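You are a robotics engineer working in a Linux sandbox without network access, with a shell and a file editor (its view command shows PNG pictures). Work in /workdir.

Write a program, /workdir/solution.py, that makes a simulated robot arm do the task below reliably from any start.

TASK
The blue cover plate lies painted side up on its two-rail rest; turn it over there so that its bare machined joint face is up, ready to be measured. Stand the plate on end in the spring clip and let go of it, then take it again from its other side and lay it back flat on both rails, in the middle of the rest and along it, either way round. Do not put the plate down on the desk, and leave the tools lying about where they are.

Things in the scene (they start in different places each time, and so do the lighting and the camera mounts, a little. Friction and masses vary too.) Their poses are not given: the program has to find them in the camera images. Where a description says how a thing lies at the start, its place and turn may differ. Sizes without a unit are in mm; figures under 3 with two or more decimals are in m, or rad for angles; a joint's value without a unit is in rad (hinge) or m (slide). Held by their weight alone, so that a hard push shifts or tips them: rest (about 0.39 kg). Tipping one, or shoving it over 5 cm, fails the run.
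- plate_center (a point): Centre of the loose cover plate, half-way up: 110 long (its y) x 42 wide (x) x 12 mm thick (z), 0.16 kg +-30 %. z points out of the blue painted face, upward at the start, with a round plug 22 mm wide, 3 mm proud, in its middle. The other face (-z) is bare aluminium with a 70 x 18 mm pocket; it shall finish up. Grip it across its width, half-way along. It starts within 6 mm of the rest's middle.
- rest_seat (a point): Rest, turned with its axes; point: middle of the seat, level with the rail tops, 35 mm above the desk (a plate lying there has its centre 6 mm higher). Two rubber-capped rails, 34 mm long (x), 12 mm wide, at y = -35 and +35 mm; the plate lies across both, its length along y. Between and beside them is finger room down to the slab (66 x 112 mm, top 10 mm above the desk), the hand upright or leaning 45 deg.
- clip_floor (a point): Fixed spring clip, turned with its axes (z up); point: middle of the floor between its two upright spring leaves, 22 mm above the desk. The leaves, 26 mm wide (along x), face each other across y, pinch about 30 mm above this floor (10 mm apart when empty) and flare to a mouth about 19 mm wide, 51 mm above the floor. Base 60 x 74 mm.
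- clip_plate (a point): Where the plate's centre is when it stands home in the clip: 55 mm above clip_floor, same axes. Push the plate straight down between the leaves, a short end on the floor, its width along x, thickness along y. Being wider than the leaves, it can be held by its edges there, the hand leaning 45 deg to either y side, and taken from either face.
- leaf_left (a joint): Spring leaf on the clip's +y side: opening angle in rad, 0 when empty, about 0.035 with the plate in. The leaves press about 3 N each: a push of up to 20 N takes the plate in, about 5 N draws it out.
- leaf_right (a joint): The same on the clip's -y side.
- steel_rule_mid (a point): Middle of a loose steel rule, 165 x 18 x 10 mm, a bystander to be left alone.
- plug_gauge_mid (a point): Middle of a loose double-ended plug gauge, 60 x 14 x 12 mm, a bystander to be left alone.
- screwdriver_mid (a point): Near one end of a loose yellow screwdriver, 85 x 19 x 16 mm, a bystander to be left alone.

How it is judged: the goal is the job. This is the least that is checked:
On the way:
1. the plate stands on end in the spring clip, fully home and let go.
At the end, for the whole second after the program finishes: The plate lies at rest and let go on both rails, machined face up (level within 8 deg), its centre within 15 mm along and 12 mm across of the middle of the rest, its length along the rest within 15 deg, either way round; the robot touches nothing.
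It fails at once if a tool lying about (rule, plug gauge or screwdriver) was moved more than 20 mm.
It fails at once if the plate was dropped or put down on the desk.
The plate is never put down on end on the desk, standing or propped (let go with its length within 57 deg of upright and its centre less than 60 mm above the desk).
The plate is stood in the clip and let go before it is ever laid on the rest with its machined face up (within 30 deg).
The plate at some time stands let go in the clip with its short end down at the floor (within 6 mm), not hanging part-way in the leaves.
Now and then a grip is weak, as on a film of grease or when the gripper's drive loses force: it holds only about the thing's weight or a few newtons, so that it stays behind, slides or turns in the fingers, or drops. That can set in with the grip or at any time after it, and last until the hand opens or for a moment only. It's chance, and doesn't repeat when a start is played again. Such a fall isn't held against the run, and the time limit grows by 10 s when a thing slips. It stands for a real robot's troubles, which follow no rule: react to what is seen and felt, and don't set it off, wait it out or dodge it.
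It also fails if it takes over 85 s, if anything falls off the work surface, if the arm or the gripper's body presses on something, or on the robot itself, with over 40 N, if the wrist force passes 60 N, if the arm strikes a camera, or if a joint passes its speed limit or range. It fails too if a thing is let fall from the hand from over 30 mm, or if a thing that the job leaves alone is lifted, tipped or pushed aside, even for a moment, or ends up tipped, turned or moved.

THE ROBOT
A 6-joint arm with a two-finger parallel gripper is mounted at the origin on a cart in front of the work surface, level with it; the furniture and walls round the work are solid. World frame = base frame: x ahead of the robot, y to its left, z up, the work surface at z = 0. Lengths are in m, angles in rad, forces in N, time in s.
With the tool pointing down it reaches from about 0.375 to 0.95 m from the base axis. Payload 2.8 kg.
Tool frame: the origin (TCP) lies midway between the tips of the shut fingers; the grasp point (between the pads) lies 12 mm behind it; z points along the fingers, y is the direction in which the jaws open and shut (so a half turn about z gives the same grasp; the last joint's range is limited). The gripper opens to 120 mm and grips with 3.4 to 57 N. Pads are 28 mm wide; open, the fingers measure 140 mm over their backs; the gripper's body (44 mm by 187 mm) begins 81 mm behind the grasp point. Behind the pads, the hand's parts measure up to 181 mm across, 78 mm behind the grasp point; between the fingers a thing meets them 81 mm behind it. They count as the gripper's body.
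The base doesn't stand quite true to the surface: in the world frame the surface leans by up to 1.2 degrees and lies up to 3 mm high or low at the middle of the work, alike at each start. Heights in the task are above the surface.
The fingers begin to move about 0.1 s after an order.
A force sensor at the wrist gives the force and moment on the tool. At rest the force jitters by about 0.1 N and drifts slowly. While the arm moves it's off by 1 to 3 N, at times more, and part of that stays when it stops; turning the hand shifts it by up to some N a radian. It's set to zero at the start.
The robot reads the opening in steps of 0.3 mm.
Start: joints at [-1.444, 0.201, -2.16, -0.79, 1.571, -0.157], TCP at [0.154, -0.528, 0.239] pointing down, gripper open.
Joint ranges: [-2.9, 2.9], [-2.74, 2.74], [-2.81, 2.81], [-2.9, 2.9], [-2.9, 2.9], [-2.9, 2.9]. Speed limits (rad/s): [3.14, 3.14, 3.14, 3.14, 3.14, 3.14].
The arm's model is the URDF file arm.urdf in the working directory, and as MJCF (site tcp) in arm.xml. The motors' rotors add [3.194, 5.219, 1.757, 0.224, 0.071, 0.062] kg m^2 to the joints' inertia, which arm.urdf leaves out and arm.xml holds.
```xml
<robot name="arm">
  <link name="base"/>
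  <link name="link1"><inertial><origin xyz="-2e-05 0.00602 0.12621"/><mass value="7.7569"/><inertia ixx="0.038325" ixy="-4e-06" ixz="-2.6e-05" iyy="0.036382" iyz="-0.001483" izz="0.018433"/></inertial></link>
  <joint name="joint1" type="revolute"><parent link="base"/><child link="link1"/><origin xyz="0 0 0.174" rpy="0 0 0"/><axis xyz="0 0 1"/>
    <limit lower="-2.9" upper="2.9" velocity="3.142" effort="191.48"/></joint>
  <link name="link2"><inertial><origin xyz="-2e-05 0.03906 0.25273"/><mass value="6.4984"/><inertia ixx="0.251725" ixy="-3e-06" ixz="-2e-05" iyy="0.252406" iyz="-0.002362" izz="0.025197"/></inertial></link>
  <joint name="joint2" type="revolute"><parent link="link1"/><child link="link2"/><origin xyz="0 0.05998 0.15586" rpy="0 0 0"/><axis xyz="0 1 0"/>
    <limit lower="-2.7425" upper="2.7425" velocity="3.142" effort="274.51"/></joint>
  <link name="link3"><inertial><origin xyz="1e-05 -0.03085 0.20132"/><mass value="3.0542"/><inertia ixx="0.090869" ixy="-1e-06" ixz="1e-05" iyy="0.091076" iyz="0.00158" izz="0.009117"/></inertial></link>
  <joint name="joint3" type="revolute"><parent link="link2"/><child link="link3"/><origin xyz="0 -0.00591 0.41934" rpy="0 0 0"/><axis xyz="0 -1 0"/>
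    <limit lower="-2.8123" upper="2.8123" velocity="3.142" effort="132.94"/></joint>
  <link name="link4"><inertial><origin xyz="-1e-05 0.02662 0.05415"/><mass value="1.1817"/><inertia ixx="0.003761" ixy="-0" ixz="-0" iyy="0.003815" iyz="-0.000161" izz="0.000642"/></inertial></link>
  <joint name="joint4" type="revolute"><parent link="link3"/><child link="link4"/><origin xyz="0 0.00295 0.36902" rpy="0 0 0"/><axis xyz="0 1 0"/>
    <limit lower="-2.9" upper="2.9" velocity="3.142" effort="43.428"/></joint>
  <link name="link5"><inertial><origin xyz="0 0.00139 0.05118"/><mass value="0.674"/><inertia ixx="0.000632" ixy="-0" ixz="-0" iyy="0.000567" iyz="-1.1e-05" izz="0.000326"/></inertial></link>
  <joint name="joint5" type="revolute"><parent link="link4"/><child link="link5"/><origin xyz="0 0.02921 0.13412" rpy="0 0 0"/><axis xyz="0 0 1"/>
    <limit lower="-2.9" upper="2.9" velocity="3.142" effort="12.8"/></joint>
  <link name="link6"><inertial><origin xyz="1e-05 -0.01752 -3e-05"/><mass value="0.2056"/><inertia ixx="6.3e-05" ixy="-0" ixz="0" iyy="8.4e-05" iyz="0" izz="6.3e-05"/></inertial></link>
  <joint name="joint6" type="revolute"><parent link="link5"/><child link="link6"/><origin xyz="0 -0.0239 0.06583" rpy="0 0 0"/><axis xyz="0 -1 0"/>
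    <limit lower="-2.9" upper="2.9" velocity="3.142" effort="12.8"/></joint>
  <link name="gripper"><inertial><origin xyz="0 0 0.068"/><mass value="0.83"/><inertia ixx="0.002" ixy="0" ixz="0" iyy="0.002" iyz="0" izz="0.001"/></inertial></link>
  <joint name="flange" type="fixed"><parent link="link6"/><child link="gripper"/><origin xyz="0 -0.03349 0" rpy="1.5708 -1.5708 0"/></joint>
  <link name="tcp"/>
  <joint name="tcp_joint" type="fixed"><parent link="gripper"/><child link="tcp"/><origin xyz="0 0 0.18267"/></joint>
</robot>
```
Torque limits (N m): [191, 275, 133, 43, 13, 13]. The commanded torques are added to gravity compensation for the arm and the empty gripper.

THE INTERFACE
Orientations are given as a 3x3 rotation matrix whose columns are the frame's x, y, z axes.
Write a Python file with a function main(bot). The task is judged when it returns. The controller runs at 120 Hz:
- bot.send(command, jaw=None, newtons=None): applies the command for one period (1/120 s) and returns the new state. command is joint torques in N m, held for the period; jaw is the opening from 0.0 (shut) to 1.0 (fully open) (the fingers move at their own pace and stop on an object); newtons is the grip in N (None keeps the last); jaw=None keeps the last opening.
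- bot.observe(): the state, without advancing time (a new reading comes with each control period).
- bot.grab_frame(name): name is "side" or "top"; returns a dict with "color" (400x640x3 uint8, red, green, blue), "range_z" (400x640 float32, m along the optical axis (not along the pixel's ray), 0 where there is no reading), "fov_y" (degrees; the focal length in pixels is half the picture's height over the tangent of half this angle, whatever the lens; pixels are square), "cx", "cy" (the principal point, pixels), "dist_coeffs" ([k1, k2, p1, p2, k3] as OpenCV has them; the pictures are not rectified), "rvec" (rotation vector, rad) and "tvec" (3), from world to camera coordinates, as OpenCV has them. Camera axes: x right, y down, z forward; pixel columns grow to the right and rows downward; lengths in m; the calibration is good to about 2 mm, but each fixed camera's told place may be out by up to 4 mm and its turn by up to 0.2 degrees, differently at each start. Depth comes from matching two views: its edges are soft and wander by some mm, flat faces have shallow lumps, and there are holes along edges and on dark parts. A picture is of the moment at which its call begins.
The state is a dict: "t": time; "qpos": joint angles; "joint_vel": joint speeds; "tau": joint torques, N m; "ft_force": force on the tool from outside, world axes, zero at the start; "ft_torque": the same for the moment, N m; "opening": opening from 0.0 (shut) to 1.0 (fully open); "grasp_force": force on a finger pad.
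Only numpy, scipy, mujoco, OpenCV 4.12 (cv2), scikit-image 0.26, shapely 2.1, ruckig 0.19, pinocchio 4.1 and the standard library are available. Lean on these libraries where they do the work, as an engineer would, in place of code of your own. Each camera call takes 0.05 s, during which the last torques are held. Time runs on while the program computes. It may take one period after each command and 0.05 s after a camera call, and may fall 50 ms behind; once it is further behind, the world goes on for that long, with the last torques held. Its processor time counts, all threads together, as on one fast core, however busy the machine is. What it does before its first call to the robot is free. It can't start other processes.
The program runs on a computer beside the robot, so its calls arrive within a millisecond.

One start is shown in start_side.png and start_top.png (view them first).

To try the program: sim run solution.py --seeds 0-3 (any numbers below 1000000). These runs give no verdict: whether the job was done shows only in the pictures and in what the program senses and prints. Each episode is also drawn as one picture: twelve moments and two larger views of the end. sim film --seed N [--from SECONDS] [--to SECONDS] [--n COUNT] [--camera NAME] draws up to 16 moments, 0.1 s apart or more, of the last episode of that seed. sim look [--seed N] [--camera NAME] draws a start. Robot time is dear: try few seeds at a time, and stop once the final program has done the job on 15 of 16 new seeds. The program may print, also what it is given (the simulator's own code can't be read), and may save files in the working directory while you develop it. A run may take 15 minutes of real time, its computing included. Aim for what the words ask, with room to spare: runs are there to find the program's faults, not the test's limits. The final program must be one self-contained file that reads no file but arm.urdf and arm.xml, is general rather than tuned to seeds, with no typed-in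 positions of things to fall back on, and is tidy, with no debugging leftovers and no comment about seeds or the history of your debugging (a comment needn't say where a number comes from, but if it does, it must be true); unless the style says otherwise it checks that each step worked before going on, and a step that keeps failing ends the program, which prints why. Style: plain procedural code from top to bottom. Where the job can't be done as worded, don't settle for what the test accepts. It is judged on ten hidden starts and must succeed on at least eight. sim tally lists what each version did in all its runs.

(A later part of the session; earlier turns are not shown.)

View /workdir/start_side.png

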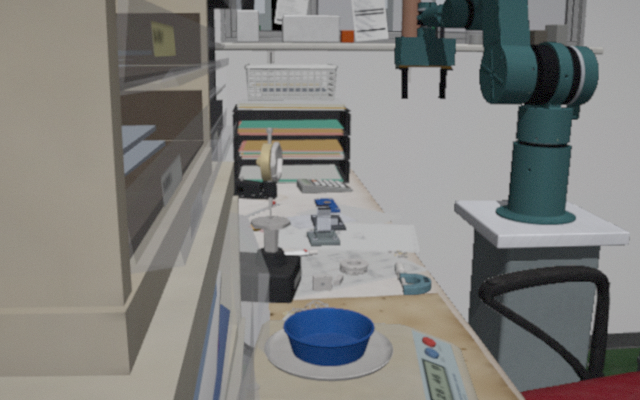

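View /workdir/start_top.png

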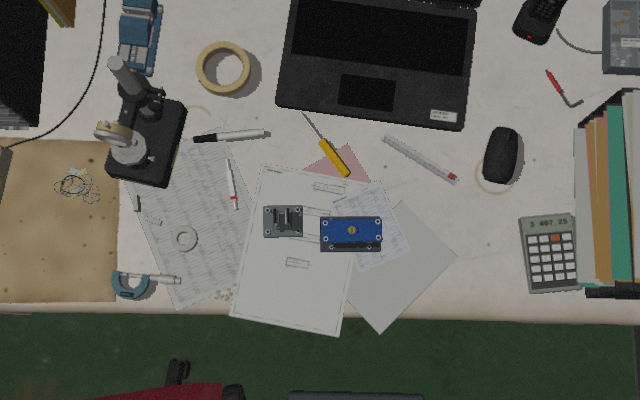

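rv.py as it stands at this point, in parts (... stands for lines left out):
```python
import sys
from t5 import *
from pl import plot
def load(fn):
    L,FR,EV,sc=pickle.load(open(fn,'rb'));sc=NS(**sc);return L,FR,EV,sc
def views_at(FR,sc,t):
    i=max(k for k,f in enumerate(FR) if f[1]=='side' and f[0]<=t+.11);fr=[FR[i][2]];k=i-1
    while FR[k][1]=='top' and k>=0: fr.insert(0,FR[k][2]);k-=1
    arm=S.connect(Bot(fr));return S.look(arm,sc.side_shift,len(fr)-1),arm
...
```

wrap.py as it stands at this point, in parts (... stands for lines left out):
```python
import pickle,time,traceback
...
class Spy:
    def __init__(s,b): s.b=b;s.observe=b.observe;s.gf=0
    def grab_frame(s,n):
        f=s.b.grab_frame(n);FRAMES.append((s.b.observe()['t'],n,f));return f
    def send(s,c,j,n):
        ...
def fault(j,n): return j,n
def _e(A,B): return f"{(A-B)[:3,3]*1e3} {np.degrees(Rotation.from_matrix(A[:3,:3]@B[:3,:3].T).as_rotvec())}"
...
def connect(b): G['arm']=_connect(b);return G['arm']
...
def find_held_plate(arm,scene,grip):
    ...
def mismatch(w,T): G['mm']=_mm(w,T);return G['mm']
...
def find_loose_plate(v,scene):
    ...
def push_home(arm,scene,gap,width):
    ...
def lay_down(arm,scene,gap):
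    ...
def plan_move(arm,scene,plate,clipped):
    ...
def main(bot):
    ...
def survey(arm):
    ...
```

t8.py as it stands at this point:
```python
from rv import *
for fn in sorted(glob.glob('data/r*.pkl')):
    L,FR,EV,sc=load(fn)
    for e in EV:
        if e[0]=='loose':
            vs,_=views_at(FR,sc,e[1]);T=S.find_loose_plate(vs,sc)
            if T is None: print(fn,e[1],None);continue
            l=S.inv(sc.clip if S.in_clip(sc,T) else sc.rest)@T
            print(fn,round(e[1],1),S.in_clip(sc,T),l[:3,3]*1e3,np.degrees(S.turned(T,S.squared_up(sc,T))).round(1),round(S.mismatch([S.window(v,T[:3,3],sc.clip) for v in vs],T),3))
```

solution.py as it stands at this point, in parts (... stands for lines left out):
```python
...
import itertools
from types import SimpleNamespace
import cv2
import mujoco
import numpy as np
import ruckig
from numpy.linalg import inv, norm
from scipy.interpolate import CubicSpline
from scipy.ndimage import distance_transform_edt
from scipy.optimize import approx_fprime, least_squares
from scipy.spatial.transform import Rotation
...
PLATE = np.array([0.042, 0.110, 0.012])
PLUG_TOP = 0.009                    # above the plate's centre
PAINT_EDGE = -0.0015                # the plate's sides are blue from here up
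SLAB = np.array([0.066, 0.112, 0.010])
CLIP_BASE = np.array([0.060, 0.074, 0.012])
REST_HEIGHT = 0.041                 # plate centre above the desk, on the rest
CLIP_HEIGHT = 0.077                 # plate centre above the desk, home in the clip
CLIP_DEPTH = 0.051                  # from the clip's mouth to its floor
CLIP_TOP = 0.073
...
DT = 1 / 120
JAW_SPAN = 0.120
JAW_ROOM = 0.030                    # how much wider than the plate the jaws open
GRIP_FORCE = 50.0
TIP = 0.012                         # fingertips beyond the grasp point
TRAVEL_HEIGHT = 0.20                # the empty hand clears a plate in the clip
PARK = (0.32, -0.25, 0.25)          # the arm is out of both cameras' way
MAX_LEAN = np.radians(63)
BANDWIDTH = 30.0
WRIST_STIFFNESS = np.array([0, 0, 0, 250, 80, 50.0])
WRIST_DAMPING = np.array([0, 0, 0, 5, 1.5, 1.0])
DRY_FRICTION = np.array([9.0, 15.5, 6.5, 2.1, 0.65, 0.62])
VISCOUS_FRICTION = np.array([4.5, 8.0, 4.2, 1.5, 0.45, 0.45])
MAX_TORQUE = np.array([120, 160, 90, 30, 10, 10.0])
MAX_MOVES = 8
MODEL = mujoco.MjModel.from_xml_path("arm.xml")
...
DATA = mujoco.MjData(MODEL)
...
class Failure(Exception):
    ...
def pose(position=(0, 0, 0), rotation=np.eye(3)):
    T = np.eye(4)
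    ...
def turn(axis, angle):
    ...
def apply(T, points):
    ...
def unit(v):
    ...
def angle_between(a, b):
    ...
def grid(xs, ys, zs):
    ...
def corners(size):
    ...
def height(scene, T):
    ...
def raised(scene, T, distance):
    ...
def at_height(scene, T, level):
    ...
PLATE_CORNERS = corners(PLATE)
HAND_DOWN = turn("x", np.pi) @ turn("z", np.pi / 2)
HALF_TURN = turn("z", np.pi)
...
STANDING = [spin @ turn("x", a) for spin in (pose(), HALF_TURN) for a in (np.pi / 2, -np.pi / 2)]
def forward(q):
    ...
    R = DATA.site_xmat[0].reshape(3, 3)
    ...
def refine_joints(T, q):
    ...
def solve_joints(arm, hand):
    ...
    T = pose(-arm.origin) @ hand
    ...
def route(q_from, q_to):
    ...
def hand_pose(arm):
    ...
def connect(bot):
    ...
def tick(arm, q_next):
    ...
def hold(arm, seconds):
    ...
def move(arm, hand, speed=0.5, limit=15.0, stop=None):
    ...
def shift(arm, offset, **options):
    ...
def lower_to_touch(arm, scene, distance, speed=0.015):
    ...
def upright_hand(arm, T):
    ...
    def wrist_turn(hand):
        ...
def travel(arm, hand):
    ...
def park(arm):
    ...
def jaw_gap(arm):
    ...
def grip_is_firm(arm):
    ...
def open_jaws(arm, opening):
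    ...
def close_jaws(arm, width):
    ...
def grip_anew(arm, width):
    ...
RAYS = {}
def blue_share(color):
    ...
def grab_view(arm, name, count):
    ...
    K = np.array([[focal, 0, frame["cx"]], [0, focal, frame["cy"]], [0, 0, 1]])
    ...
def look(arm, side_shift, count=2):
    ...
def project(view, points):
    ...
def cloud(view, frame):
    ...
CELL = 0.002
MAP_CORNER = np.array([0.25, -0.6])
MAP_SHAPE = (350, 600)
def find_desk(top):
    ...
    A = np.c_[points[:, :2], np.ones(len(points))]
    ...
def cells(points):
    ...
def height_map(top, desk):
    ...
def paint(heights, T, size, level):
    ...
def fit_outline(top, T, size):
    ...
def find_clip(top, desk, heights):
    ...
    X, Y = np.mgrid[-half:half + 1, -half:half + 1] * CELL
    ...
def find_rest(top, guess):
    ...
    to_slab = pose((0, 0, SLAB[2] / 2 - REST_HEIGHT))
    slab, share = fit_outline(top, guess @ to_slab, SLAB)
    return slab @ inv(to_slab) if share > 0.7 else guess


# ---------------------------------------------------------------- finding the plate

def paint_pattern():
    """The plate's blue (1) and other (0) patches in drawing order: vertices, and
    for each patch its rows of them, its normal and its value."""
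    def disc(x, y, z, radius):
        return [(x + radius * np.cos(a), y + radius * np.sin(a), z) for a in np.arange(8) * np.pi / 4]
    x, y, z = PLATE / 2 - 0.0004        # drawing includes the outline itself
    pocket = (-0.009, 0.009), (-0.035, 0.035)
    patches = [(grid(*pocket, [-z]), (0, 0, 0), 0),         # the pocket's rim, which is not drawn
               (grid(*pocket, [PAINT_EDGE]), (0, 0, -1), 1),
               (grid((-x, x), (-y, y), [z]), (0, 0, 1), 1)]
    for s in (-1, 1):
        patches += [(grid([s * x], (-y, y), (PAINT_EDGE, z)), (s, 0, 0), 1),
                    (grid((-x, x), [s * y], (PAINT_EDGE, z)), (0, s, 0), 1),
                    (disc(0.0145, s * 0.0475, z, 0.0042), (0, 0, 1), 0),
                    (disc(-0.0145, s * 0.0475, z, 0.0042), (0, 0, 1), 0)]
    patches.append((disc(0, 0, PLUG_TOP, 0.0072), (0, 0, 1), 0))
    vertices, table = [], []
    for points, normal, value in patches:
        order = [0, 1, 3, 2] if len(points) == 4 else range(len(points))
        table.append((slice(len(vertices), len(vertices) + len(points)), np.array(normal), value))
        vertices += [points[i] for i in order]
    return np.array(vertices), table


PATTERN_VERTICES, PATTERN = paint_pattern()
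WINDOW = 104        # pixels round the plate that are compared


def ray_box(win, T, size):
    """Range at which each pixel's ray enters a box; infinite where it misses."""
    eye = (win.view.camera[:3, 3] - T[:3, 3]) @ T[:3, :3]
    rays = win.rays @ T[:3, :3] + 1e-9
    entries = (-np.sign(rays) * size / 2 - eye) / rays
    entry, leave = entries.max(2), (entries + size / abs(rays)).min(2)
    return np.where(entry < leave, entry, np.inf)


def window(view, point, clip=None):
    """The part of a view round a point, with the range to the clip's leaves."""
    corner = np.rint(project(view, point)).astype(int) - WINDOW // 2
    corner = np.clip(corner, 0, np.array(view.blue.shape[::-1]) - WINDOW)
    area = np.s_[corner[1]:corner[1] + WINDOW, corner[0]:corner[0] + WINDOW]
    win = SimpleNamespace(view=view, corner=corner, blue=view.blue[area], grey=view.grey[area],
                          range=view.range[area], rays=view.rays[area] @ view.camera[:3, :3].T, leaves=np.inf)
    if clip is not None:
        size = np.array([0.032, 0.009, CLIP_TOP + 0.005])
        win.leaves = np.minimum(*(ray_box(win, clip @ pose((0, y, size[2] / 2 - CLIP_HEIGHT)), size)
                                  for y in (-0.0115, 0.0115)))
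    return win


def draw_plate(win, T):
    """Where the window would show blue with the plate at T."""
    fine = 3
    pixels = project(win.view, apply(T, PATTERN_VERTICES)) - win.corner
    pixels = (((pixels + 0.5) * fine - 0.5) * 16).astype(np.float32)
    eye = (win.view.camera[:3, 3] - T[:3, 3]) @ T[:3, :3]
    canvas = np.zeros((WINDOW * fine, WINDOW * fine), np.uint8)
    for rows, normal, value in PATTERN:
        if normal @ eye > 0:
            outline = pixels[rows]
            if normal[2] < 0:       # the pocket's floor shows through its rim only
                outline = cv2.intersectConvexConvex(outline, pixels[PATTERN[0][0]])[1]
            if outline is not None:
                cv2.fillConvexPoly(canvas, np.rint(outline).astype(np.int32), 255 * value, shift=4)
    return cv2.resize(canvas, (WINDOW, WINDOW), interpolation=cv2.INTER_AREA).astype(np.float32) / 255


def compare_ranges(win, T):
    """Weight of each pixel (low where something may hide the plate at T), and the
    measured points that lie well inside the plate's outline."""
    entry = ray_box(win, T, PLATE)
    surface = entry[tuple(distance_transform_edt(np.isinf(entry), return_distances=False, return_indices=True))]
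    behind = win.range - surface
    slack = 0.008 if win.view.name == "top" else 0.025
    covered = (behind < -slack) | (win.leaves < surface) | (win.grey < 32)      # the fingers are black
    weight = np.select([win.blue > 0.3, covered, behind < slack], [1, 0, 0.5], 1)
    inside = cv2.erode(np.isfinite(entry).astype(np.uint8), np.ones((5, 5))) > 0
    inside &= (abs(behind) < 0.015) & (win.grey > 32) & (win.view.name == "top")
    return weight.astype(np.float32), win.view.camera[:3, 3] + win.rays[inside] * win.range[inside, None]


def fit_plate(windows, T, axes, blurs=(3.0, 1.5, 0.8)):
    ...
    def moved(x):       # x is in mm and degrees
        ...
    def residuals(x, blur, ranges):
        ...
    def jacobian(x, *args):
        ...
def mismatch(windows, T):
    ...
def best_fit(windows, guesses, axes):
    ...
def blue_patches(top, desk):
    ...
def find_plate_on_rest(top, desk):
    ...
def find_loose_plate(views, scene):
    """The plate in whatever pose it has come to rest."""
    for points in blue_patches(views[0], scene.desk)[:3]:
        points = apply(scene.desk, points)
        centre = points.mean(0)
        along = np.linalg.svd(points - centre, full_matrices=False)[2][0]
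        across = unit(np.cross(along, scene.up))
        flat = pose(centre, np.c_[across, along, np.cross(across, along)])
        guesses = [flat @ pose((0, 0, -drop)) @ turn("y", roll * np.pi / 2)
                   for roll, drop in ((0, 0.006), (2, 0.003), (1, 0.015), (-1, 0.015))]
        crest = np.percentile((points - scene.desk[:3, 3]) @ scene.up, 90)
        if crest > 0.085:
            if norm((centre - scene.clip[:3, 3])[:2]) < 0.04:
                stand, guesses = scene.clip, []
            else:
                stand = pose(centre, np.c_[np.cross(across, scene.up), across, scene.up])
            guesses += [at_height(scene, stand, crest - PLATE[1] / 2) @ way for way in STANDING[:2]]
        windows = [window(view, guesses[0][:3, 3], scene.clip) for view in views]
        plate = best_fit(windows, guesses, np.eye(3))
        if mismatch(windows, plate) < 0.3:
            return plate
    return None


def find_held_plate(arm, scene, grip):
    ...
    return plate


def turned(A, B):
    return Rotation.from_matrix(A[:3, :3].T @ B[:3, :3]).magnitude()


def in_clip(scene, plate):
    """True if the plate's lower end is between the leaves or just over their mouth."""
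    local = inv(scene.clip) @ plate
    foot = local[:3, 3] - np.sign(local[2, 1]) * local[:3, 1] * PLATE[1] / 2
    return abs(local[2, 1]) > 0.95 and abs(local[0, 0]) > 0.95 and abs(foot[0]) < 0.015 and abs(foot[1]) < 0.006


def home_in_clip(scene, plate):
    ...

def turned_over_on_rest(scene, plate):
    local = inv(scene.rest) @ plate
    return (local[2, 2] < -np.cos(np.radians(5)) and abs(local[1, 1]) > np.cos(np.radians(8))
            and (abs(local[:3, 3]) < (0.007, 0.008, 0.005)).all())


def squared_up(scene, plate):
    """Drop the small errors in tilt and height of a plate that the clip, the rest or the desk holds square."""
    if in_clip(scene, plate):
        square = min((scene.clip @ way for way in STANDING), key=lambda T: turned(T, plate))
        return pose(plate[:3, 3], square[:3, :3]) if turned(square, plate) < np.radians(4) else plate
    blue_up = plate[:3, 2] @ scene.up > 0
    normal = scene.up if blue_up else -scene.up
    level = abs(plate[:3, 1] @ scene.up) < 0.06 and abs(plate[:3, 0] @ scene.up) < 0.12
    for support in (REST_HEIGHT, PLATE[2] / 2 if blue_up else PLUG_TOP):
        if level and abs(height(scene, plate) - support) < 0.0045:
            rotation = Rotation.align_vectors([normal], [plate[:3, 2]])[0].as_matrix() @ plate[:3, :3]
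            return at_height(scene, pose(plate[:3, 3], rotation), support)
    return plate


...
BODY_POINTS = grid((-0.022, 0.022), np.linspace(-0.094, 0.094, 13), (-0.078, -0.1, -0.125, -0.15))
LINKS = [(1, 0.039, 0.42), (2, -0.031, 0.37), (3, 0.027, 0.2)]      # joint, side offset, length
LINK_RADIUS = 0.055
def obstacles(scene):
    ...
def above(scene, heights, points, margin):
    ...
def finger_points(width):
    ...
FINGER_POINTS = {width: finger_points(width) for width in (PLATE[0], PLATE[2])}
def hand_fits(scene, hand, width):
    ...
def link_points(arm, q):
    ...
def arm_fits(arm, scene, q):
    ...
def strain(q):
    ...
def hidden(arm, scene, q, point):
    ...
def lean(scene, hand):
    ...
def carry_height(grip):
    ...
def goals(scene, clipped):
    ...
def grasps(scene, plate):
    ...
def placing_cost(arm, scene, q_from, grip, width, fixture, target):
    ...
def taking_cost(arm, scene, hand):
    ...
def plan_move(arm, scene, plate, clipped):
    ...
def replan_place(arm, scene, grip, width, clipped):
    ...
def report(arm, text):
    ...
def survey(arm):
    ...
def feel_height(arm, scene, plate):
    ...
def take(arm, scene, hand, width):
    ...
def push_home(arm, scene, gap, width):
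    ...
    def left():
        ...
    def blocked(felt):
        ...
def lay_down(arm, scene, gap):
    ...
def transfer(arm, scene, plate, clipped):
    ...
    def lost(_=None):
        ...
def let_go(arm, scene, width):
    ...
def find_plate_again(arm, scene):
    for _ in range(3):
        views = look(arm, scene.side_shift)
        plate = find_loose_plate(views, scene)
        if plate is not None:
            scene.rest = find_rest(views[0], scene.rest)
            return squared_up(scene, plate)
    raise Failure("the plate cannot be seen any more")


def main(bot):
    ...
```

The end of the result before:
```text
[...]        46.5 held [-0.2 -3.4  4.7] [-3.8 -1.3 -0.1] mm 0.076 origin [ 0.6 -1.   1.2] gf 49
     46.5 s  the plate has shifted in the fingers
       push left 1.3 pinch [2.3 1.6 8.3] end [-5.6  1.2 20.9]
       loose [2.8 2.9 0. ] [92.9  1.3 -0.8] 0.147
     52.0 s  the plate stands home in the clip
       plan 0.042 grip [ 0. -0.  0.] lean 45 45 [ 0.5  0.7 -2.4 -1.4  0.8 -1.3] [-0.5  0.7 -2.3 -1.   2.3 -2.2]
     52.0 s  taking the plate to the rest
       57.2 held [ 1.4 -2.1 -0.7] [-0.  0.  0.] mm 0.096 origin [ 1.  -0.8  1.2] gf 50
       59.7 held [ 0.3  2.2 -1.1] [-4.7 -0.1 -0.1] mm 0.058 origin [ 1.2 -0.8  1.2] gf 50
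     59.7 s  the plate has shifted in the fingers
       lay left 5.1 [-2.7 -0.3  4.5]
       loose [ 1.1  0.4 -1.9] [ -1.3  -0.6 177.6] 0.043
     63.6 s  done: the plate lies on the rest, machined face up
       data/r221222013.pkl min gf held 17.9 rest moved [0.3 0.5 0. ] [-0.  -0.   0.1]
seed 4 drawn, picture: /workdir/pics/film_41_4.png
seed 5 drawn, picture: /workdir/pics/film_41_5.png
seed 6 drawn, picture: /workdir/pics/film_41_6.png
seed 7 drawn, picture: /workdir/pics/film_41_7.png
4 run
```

```bash
cd /workdir; rm data/r221222013.pkl; sed -i "s/FRAMES.append((s.b.observe()\['t'\],n,f))/FRAMES.append((s.b.observe()['t'],n,f))/; s/pickle.dump((L,FRAMES,EV,\(.*\)),open(fn,'wb'))/pickle.dump((L,[(t,n,dict(f,color=f['color'][100:330,170:470].copy(),range_z=f['range_z'][100:330,170:470].copy())) for t,n,f in FRAMES],EV,\1),open(fn,'wb'))/" wrap.py
python - <<'E'
s=open('rv.py').read()
s=s.replace("sc=NS(**sc);return","""sc=NS(**sc)
    for t,n,f in FR:
        if f['color'].shape[0]!=400:
            f['color']=np.pad(f['color'],((100,70),(170,170),(0,0)));f['range_z']=np.pad(f['range_z'],((100,70),(170,170)))
    return""")
open('rv.py','w').write(s)
E
cat solution.py wrap.py > dev.py; sim run dev.py --seeds 7 | tee out.txt; export OMP_NUM_THREADS=1; python rv.py data/r221184391.pkl 1 7; mv a.png c.png; python rv.py $(grep -o 'data/r[0-9]*.pkl' out.txt)
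```

View /workdir/a.png

View /workdir/c.png

```text
seed 7: ran (76.18 s, 4.38 s of it while the program computed)
  peaks (forces smoothed over 0.04 s; joint_speed as a share of its limit): {'wrist_N': 19.08, 'joint_speed': 0.57}
  printed:
       plan 0.042 grip [0. 0. 0.] lean 45 45 [ 0.2  0.9 -2.3 -1.5  0.8  1.8] [-0.2  0.6 -2.4 -1.   2.3  0.9]
      5.4 s  taking the plate to the clip
       9.4 held [1.5 0.4 0.1] [-0. -0.  0.] mm 0.007 origin [ 1.5 -0.   1.3] gf 50
       11.8 held [-0.2  0.2 -2.7] [-0.  0.  0.] mm 0.105 origin [ 1.4 -0.1  1.3] gf 50
       push left -1.7 pinch [3.  2.4 9.2] end [-5.6 -3.8 23.4]
       loose [-40.4 157.9  32.6] [94.1 17.2 -3.7] 0.173
       plan 0.042 grip [ 0. -0. -0.] lean 23 26 [ 0.4  0.7 -2.4 -1.5  1.2 -1.5] [ 0.4  0.7 -2.4 -1.6  1.1 -1.5]
     17.2 s  taking the plate to the clip
       22.6 held [-0.3  0.4  1.9] [0. 0. 0.] mm 0.064 origin [1.1 0.1 1.3] gf 49
       24.0 held [-0.  -2.9  2.3] [-3.8 -1.3 -0.1] mm 0.062 origin [ 0.2 -0.2  1.2] gf 49
     24.0 s  the plate has shifted in the fingers
       push left -3.0 pinch [ 2.3  1.3 10.6] end [-4.5  1.9 20.7]
       loose [-38.8 158.5  35.1] [94.3 18.4 -1.5] 0.181
       plan 0.042 grip [ 0.  0. -0.] lean 23 27 [ 0.4  0.7 -2.5 -1.6  1.2 -1.5] [ 0.4  0.7 -2.4 -1.6  1.1 -1.5]
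     29.6 s  taking the plate to the clip
       34.4 held [ 1.5  0.1 -1.6] [0. 0. 0.] mm 0.087 origin [1.5 0.3 1.3] gf 50
       35.8 held [ 0.1 -3.9  0.6] [-4.  -1.3 -0.1] mm 0.082 origin [ 0.5 -0.1  1.2] gf 50
     35.8 s  the plate has shifted in the fingers
       push left -1.1 pinch [ 2.2  1.2 10.5] end [-4.   0.8 20.4]
       loose [-40.1 157.6  34.5] [94.2 16.6 -4.2] 0.195
       plan 0.042 grip [ 0.  0. -0.] lean 23 27 [ 0.4  0.6 -2.4 -1.5  1.2 -1.5] [ 0.4  0.7 -2.4 -1.6  1.1 -1.5]
     42.2 s  taking the plate to the clip
       47.0 held [0.4 0.2 2.3] [-0. -0. -0.] mm 0.067 origin [0.8 0.  1.2] gf 48
       48.4 held [ 0.1 -3.4  0.5] [-4.  -1.3 -0.1] mm 0.074 origin [ 0.1 -0.2  1.2] gf 48
     48.4 s  the plate has shifted in the fingers
       push left -1.5 pinch [2.4 1.7 9. ] end [-3.5  1.7 18.8]
       loose [-39.7 162.   31.1] [97.7 17.6 -2.1] 0.293
       plan 0.042 grip [ 0. -0.  0.] lean 15 22 [ 0.3  0.7 -2.5 -1.6  1.3 -1.6] [ 0.4  0.7 -2.5 -1.6  1.2 -1.5]
     54.0 s  taking the plate to the clip
       58.8 held [ 2.9 -4.1  5.4] [-4.5 -1.5 -0.1] mm 0.093 origin [1.6 0.3 1.3] gf 50
     58.8 s  the grip is not holding
       lay left -0.1 [-3.3 -0.2  6.5]
       loose [ 0.2 -1.  -1.8] [88.3 -3.6 -1.8] 0.158
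     62.8 s  the plate stands home in the clip
       plan 0.042 grip [ 0. -0. -0.] lean 45 47 [ 0.5  0.7 -2.3 -1.2  0.8 -1.2] [-0.5  0.7 -2.3 -1.   2.3 -2.3]
     62.8 s  taking the plate to the rest
       68.0 held [-2.4 -0.9  0.8] [ 0. -0.  0.] mm 0.049 origin [-1.  -0.4  1.3] gf 49
       70.5 held [2.7 0.4 1.3] [-0.  -0.   0.2] mm 0.095 origin [ 1.6 -0.4  1.3] gf 49
       lay left 1.6 [-2.  -0.8  4.1]
       loose [ 0.9  0.1 -1.9] [ 176.4    0.8 -179.7] 0.034
     74.4 s  done: the plate lies on the rest, machined face up
       data/r221345605.pkl min gf held 24.4 rest moved [0.5 0.2 0. ] [-0.  -0.   0.3]
seed 7 drawn, picture: /workdir/pics/film_42_7.png
1 run
```

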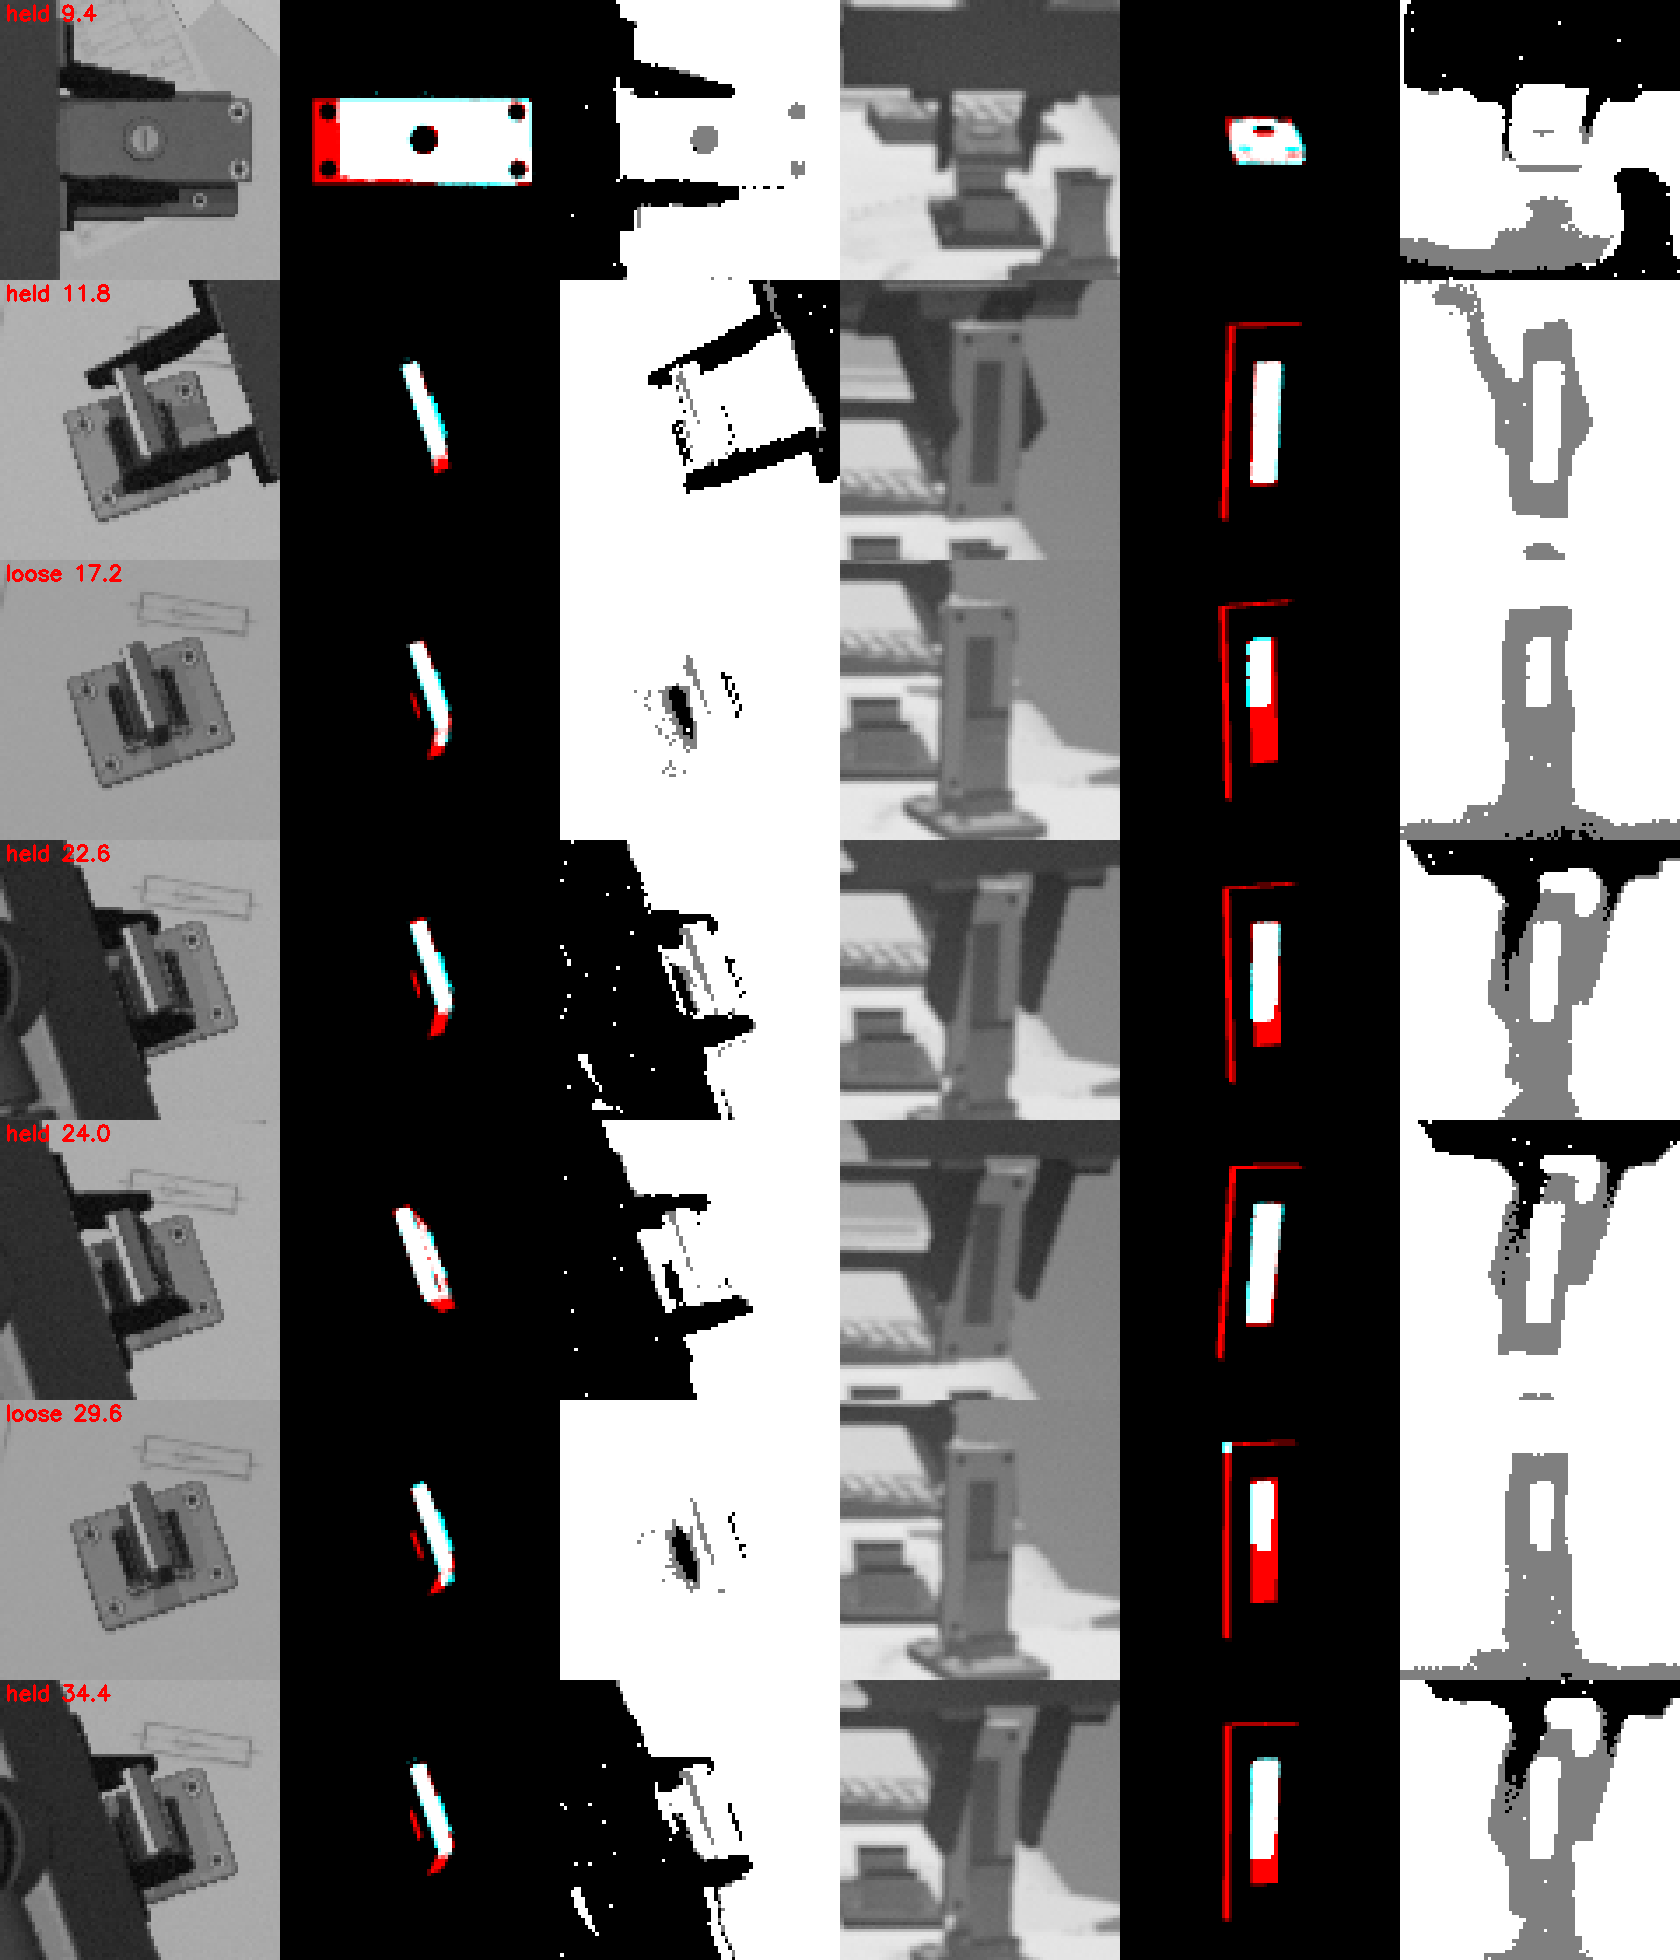

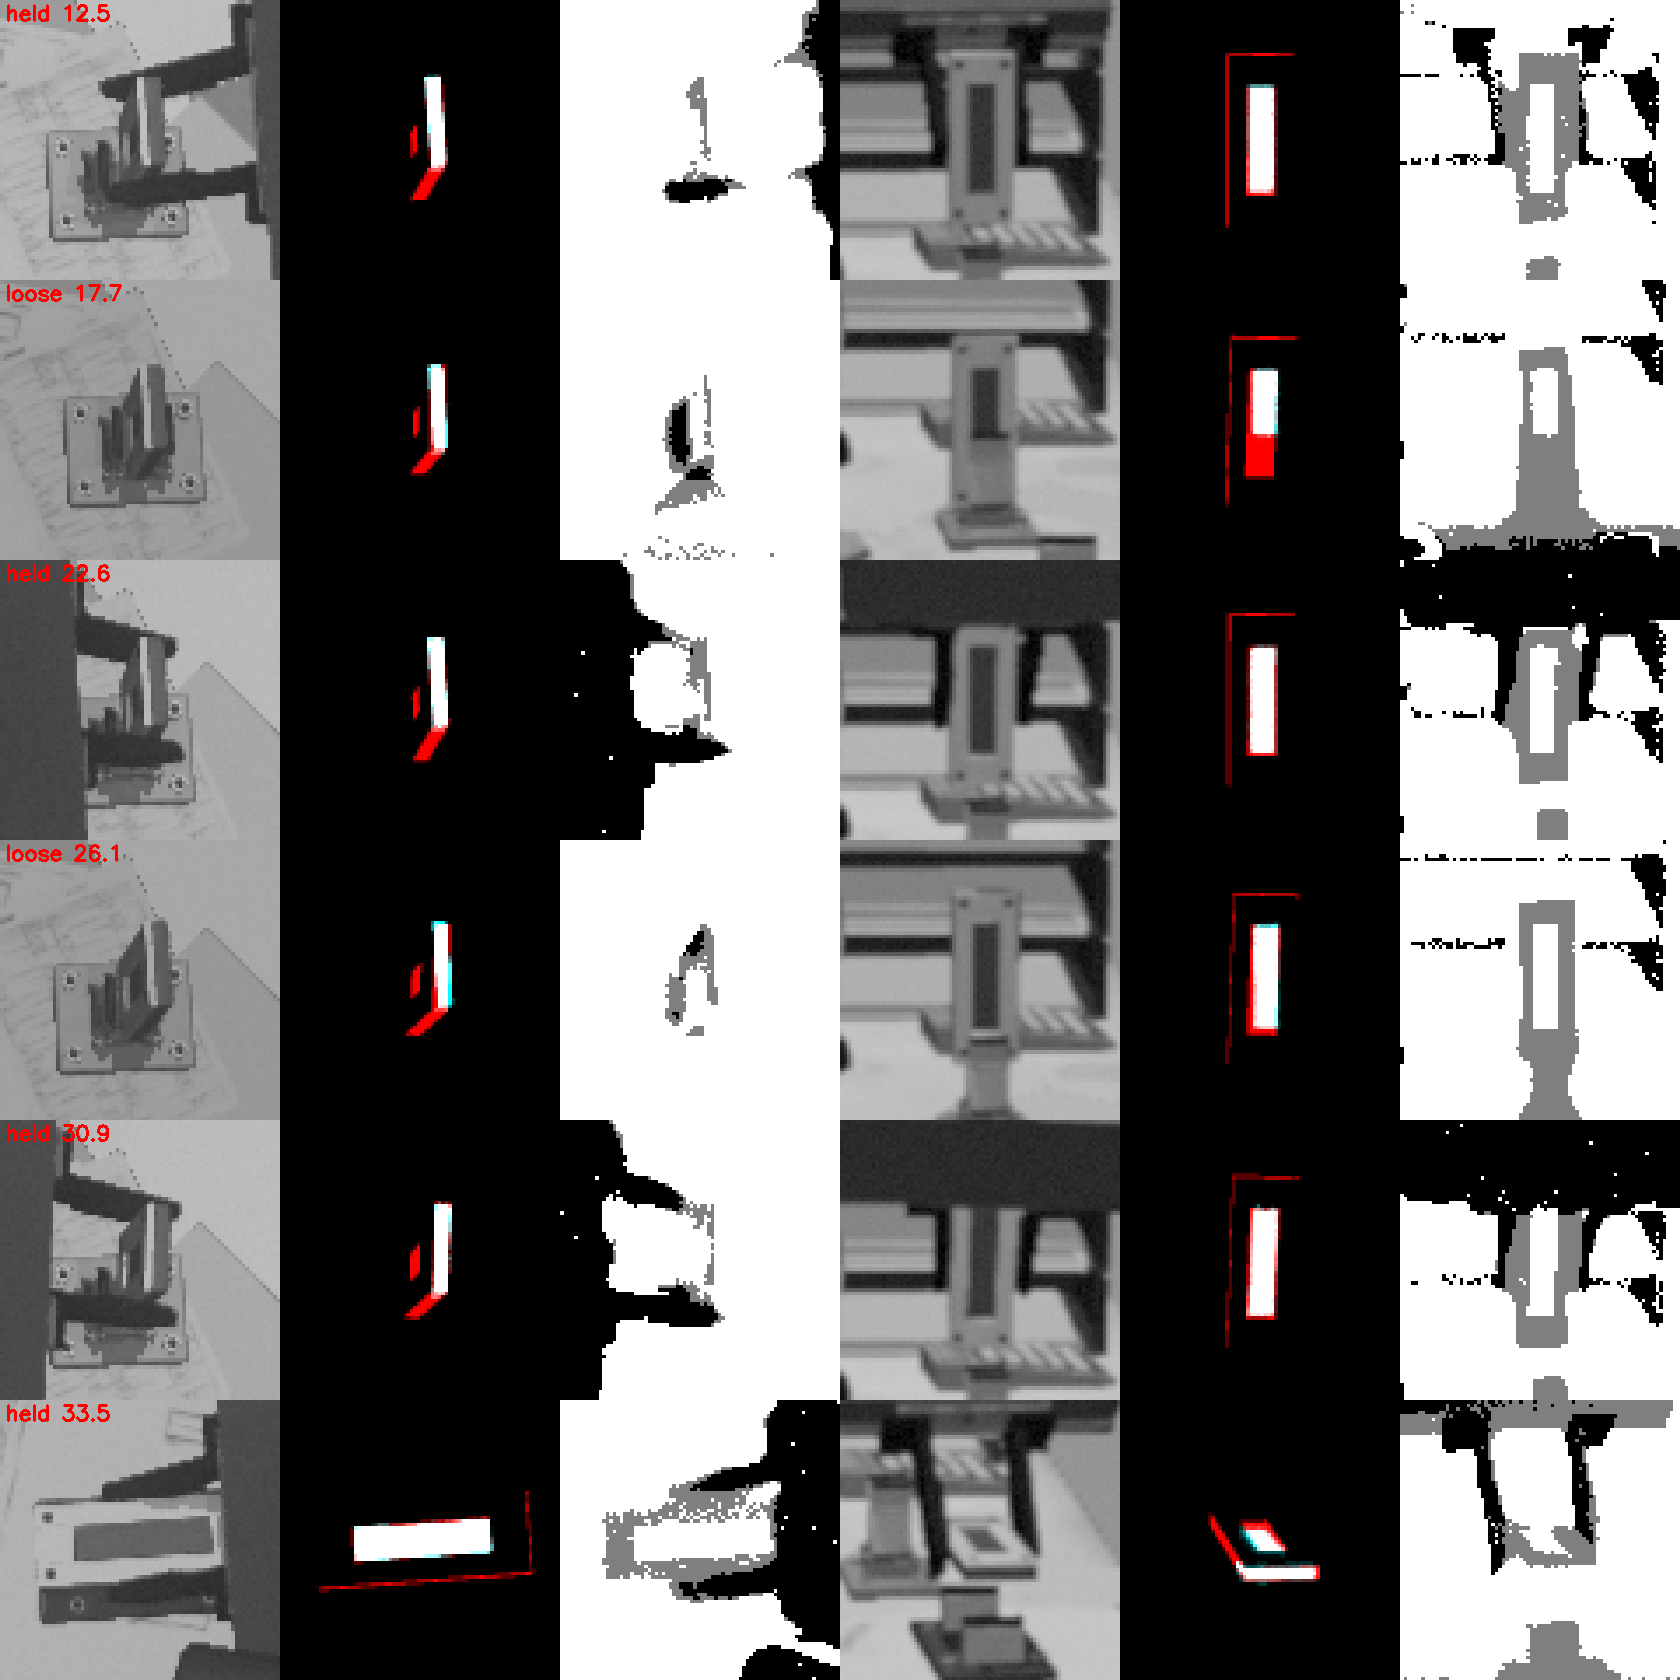

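```bash
cd /workdir; python - <<'E'
s=open('solution.py').read()
a=s.index("def paint_pattern");b=s.index("WINDOW = 104")
s=s[:a]+'''def disc(x, y, z, radius):
    return np.array([(x + radius * np.cos(a), y + radius * np.sin(a), z) for a in np.arange(8) * np.pi / 4])


def paint_pattern():
    """The plate's blue (1) and other (0) patches in drawing order: all vertices, and for each
    patch its rows of them, its normal (zero if it shows from all sides) and its value."""
    x, y, z = PLATE / 2 - 0.0004        # drawing includes the outline itself
    pocket = (-0.009, 0.009), (-0.035, 0.035)
    patches = {"plug": (np.r_[disc(0, 0, z, 0.011), disc(0, 0, PLUG_TOP, 0.011)], (0, 0, 0), 1),
               "joint face": (grid((-x, x), (-y, y), [-z]), (0, 0, -1), 0),
               "pocket rim": (grid(*pocket, [-z]), (0, 0, -1), 0),
               "pocket": (grid(*pocket, [PAINT_EDGE]), (0, 0, -1), 1),
               "painted face": (grid((-x, x), (-y, y), [z]), (0, 0, 1), 1),
               "plug screw": (disc(0, 0, PLUG_TOP, 0.0072), (0, 0, 1), 0)}
    for s in (-1, 1):
        patches["side", s] = grid([s * x], (-y, y), (PAINT_EDGE, z)), (s, 0, 0), 1
        patches["end", s] = grid((-x, x), [s * y], (PAINT_EDGE, z)), (0, s, 0), 1
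        for t in (-1, 1):
            patches["bolt hole", s, t] = disc(t * 0.0145, s * 0.0475, z, 0.0042), (0, 0, 1), 0
    vertices, table = [], {}
    for name, (points, normal, value) in patches.items():
        table[name] = slice(len(vertices), len(vertices) + len(points)), np.array(normal), value
        vertices += list(points)
    return np.array(vertices), table


PATTERN_VERTICES, PATTERN = paint_pattern()
'''+s[b:]
s=s.replace('''    for rows, normal, value in PATTERN:
        if normal @ eye > 0:
            outline = pixels[rows]
            if normal[2] < 0:       # the pocket's floor shows through its rim only
                outline = cv2.intersectConvexConvex(outline, pixels[PATTERN[0][0]])[1]
''','''    for name, (rows, normal, value) in PATTERN.items():
        if normal @ eye >= 0:
            outline = cv2.convexHull(pixels[rows])
            if name == "pocket":        # its floor shows through its rim only
                rim = cv2.convexHull(pixels[PATTERN["pocket rim"][0]])
                outline = cv2.intersectConvexConvex(outline, rim)[1] if min(len(outline), len(rim)) > 2 else None
''')
s=s.replace('''    """Range at which each pixel's ray enters a box; infinite where it misses."""''','''    """Range at which each pixel's ray enters a box (infinite where it misses), and how squarely."""''')
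s=s.replace("    return np.where(entry < leave, entry, np.inf)\n","""    squareness = np.take_along_axis(abs(rays), entries.argmax(2)[..., None], 2)[..., 0]
    return np.where(entry < leave, entry, np.inf), squareness
""")
s=s.replace("size[2] / 2 - CLIP_HEIGHT)), size)\n","size[2] / 2 - CLIP_HEIGHT)), size)[0]\n")
s=s.replace("    entry = ray_box(win, T, PLATE)\n","    entry, squareness = ray_box(win, T, PLATE)\n")
s=s.replace("    weight = np.select([win.blue > 0.3, covered, behind < slack], [1, 0, 0.5], 1)\n","""    grazed = np.isfinite(entry) & (squareness < 0.3)                            # paint looks grey there
    weight = np.select([win.blue > 0.3, covered, grazed, behind < slack], [1, 0, 0.25, 0.5], 1)
""")
s=s.replace('''        plate = best_fit(windows, guesses, np.eye(3))
        if mismatch(windows, plate) < 0.3:
            return plate
''','''        plate = best_fit(windows, guesses, np.eye(3))
        if in_clip(scene, plate, 0.012) and height(scene, plate) < CLIP_HEIGHT + 0.022:
            square = min((scene.clip @ way for way in STANDING), key=lambda T: turned(T, plate))
            plate = fit_plate(windows, pose(plate[:3, 3], square[:3, :3]), [])      # the leaves hold it square
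        if mismatch(windows, plate) < 0.3:
            return plate
''')
s=s.replace("def in_clip(scene, plate):","def in_clip(scene, plate, tolerance=0.006):").replace("abs(foot[1]) < 0.006","abs(foot[1]) < tolerance")
s=s.replace('''of a plate that the clip, the rest or the desk holds square."""
    if in_clip(scene, plate):
        square = min((scene.clip @ way for way in STANDING), key=lambda T: turned(T, plate))
        return pose(plate[:3, 3], square[:3, :3]) if turned(square, plate) < np.radians(4) else plate
''','''of a plate lying flat on the rest or the desk."""
''').replace("squared_up","levelled")
open('solution.py','w').write(s)
E
cat > t8.py <<'E'
from rv import *
for fn in sorted(glob.glob('data/r*.pkl'))[int(sys.argv[1]) if len(sys.argv)>1 else 0:]:
    L,FR,EV,sc=load(fn)
    for e in EV:
        vs,_=views_at(FR,sc,e[1])
        if e[0]=='loose':
            T=S.find_loose_plate(vs,sc)
            if T is None: print(fn,e[1],None);continue
            ws=[S.window(v,T[:3,3],sc.clip) for v in vs];F=S.fit_plate(ws,T,np.eye(3))
            l=S.inv(sc.clip if S.in_clip(sc,T) else sc.rest)@T
            print(fn[6:],round(e[1],1),'LOOSE',S.in_clip(sc,T),l[:3,3]*1e3,err(F,S.levelled(sc,T))[1],round(S.mismatch(ws,T),3))
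        else:
            ws=[S.window(v,e[2][:3,3],sc.clip) for v in vs];F=S.fit_plate(ws,e[2],e[4][:3,1]);F0=S.fit_plate(ws,e[2],[])
            print(fn[6:],round(e[1],1),'   held',*err(F,e[2]),round(S.mismatch(ws,F),3),err(F0,e[2])[0],round(S.mismatch(ws,F0),3))
E
OMP_NUM_THREADS=1 python t8.py
```

```text
221052945.pkl 9.8    held [2.5 0.  0.1] [ 0.7 -0.   0. ] 0.007 [ 2.5 -0.1  0.2] 0.007
221052945.pkl 12.1    held [-0.1 -0.   0.4] [-0.5 -0.1 -0. ] 0.074 [-0.1  0.2 -0.1] 0.075
221052945.pkl 17.3 LOOSE True [ 2.6 -1.4 -3.2] [0.9 0.6 0. ] 0.093
221052945.pkl 22.2    held [ 0.7 -0.3  2.2] [-0.4 -0.1 -0. ] 0.048 [ 0.9 -0.2  1.3] 0.047
221052945.pkl 24.8    held [-1.  0.  7.] [-5.5  0.5 -0.1] 0.042 [-0.3 -0.1  2.2] 0.019
221052945.pkl 29.1 LOOSE False [ 0.9  0.8 -1.2] [0.5 0.5 0.1] 0.025
221053295.pkl 10.1    held [-1.1  0.2  0.5] [0.8 0.1 0. ] 0.059 [-1.2  0.1  0.5] 0.059
221053295.pkl 12.5    held [ 0.1 -3.2 -0.3] [-0.2  0.  -0. ] 0.015 [ 0.1 -3.1 -0.4] 0.014
221053295.pkl 18.2 LOOSE True [ 0.9  0.8 -1.7] [-0.4 -0.2 -0.5] 0.031
221053295.pkl 23.5    held [-0.2  0.4  1.9] [ 0. -0.  0.] 0.007 [-0.2  0.4  1.8] 0.007
221053295.pkl 26.1    held [ 1.1 -1.2  3.3] [-3.5 -0.7 -0.1] 0.019 [ 1.4 -1.3  0.5] 0.018
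221053295.pkl 30.1 LOOSE False [ 0.3 -0.  -1.1] [-0.9 -0.2  0.2] 0.03
221054204.pkl 9.9    held [-2.   0.6  1.7] [-0.2 -0.1 -0. ] 0.015 [-2.   0.6  1.5] 0.015
221054204.pkl 12.3    held [-0.2  4.2 -7. ] [-0.7 -0.1 -0. ] 0.025 [-1.2  4.6 -6.7] 0.017
221054204.pkl 17.9 LOOSE True [ 1.5  0.4 -3.2] [-0.  -0.3  0.5] 0.031
221054204.pkl 23.2    held [ 1.   0.9 -1.3] [0.5 0.1 0. ] 0.008 [ 1.   0.7 -1.3] 0.008
221054204.pkl 25.8    held [-1.1  2.6  1.7] [-1.5 -0.6 -0. ] 0.03 [-1.2  2.8  1.2] 0.031
221054204.pkl 29.9 LOOSE False [ 0.5  0.8 -0.6] [-0.1 -2.5  0. ] 0.024
221066809.pkl 10.2    held [ 3.1 -0.   0.9] [ 0.7 -0.   0. ] 0.007 [ 3.1 -0.1  0.9] 0.007
221066809.pkl 12.5    held [ 0.7  1.9 -1.4] [ 0.9 -0.1  0. ] 0.028 [ 0.6  1.3 -1. ] 0.026
221066809.pkl 17.7 LOOSE True [ 0.9  0.1 -2.5] [ 0.8 -0.4  0.6] 0.023
221066809.pkl 23.4    held [-0.3  0.9 -5.8] [ 2.2 -0.2  0. ] 0.026 [-0.5 -0.9 -5.7] 0.025
221066809.pkl 28.2 LOOSE True [ 0.5  0.  -0.8] [ 1.  -0.7  0. ] 0.029
221066809.pkl 33.3    held [ 0.7  1.1 -2.4] [ 1.2 -0.1  0. ] 0.015 [ 0.6  0.2 -2.9] 0.015
221066809.pkl 36.1    held [-0.6  4.1  7. ] [-5.8  0.3 -0.1] 0.07 [-0.2  4.3  2.7] 0.028
221066809.pkl 40.5 LOOSE False [ 0.3 -0.1 -1.1] [ 0.7 -0.8 -0.6] 0.023
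221179206.pkl 9.6    held [-3.9  0.3  0.4] [-0.4  0.  -0. ] 0.007 [-3.8  0.4  0.2] 0.007
221179206.pkl 11.9    held [ 0.6  0.8 -1.4] [ 0.8 -0.   0. ] 0.01 [ 0.7  0.2 -1.5] 0.012
221179206.pkl 17.1 LOOSE True [ 1.  -0.2 -0.9] [ 0.4 -0.6 -0.6] 0.014
221179206.pkl 22.1    held [-0.   0.3  1.1] [ 0.6 -0.   0. ] 0.011 [-0.1 -0.   1.5] 0.013
221179206.pkl 25.9 LOOSE False [  20.  -138.8  -33.2] [ 0.5 -3.4  0.4] 0.031
221179206.pkl 30.5    held [-1.8  1.3  5.1] [-4.2  0.6 -0.1] 0.189 [-1.1  0.9  1.6] 0.119
221179206.pkl 33.1    held [-0.6  0.3  1.6] [-0.4  0.  -0. ] 0.09 [-0.6 -0.1  1.3] 0.092
221179206.pkl 37.4 LOOSE False [ 0.   0.3 -0.6] [ 0.  -3.   0.2] 0.017
221181751.pkl 9.6    held [-1.6  0.3  0.6] [-0.2 -0.  -0. ] 0.007 [-1.7  0.1  0.6] 0.006
221181751.pkl 14.1 LOOSE False [-55.7  94.1 -33.7] [ 1.  -1.5  0.4] 0.025
221181751.pkl 19.0    held [-0.5  0.4  2.4] [-2.1  0.8 -0. ] 0.015 [-0.2  0.1  0.5] 0.016
221181751.pkl 21.5    held [-0.5 -0.3  0.4] [-0.3  0.  -0. ] 0.025 [-0.5 -0.1  0.4] 0.026
221181751.pkl 27.0 LOOSE True [ 2.4  0.6 -1.1] [ 0.3  0.2 -0.4] 0.025
221181751.pkl 32.2    held [-0.  -2.2  0.9] [-2.2  0.2 -0. ] 0.024 [ 0.2 -0.4  1.5] 0.024
221181751.pkl 34.8    held [-0.2  1.5  0.7] [-1. -0. -0.] 0.012 [-0.1  1.6  0.2] 0.015
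221181751.pkl 38.9 LOOSE False [ 0.1 -0.5 -1.3] [-0.9 -2.   0.1] 0.02
221184391.pkl 10.2    held [0.2 0.4 0.6] [0.6 0.  0. ] 0.005 [0.2 0.3 0.9] 0.005
221184391.pkl 12.5    held [-0.5 -1.4  1.4] [-0.7 -0.  -0. ] 0.027 [-0.4 -0.7  1.3] 0.028
221184391.pkl 17.7 LOOSE True [2.  0.2 0.1] [ 1.1 -0.2  0.2] 0.046
221184391.pkl 22.6    held [-0.  -0.1  0.7] [0.3 0.  0. ] 0.029 [ 0.4 -0.3  0.4] 0.031
221184391.pkl 26.1 LOOSE False [  29.4 -159.6   68.2] [ 1.1  0.1 -1. ] 0.111
221184391.pkl 30.9    held [-0.1 -2.9  2.9] [-2.5  0.1 -0.1] 0.025 [ 0.1 -0.5  3.2] 0.036
221184391.pkl 33.5    held [-0.5 -2.1  6.1] [-5.3 -0.5 -0.1] 0.062 [ 0.1 -2.1  1.1] 0.016
221184391.pkl 37.5 LOOSE False [ 0.7  0.9 -0.4] [ 0.1 -1.7 -0.1] 0.03
221345605.pkl 9.4    held [1.6 0.1 0.4] [-0.4  0.  -0. ] 0.006 [1.5 0.2 0.3] 0.005
221345605.pkl 11.8    held [-0.7  1.4 -2.7] [1.2 0.4 0. ] 0.093 [-0.3  0.6 -1.8] 0.099
221345605.pkl 17.2 LOOSE True [ 0.3  0.7 -2.7] [ 2.1  2.6 -4. ] 0.157
221345605.pkl 22.6    held [0.1 2.5 1.9] [ 2.2  0.7 -0. ] 0.077 [-0.2  0.3  1.9] 0.06
221345605.pkl 24.0    held [ 0.  -2.8  2. ] [-3.6 -1.2 -0.1] 0.06 [0.8 0.4 4.5] 0.101
221345605.pkl 29.6 LOOSE True [ 0.3  0.6 -2.9] [ 0.6  3.4 -2.3] 0.167
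221345605.pkl 34.4    held [ 2.  -1.8 -0.6] [-2.3 -0.8 -0.1] 0.078 [ 2.   0.4 -0.4] 0.09
221345605.pkl 35.8    held [ 0.2 -3.5 -0.4] [-3.6 -1.2 -0.1] 0.077 [ 0.4 -0.7  0.9] 0.109
221345605.pkl 41.6 LOOSE True [ 0.3  0.1 -3.7] [ 1.2  2.4 -2.7] 0.132
221345605.pkl 42.2 LOOSE True [ 1.6  0.1 -2.7] [ 2.4  2.7 -2.1] 0.173
221345605.pkl 47.0    held [ 0.3 -0.4  0.2] [-0.5 -0.2  0. ] 0.066 [ 0.3 -0.   0.4] 0.07
221345605.pkl 48.4    held [ 0.2 -3.2  1.1] [-4.  -1.3 -0.1] 0.068 [ 1.  -0.   0.5] 0.11
221345605.pkl 54.0 LOOSE True [-0.1  0.8 -5.2] [-0.5  4.4 -2.2] 0.177
221345605.pkl 58.8    held [ 2.5 -1.4  9.4] [-1.6 -0.5 -0. ] 0.117 [2.7 0.3 4.7] 0.137
221345605.pkl 62.8 LOOSE True [ 0.4  0.6 -4.5] [ 1.3  1.4 -1.3] 0.144
221345605.pkl 68.0    held [-2.5  1.6  1.2] [ 2.6  0.7 -0. ] 0.051 [-2.3 -0.2  1.2] 0.048
221345605.pkl 70.5    held [ 2.7 -0.5  1.1] [3.6 0.1 0.1] 0.077 [1.6 0.1 9.9] 0.093
221345605.pkl 74.4 LOOSE False [ 0.5  0.4 -2.2] [-0.6  1.8 -0.3] 0.034
```

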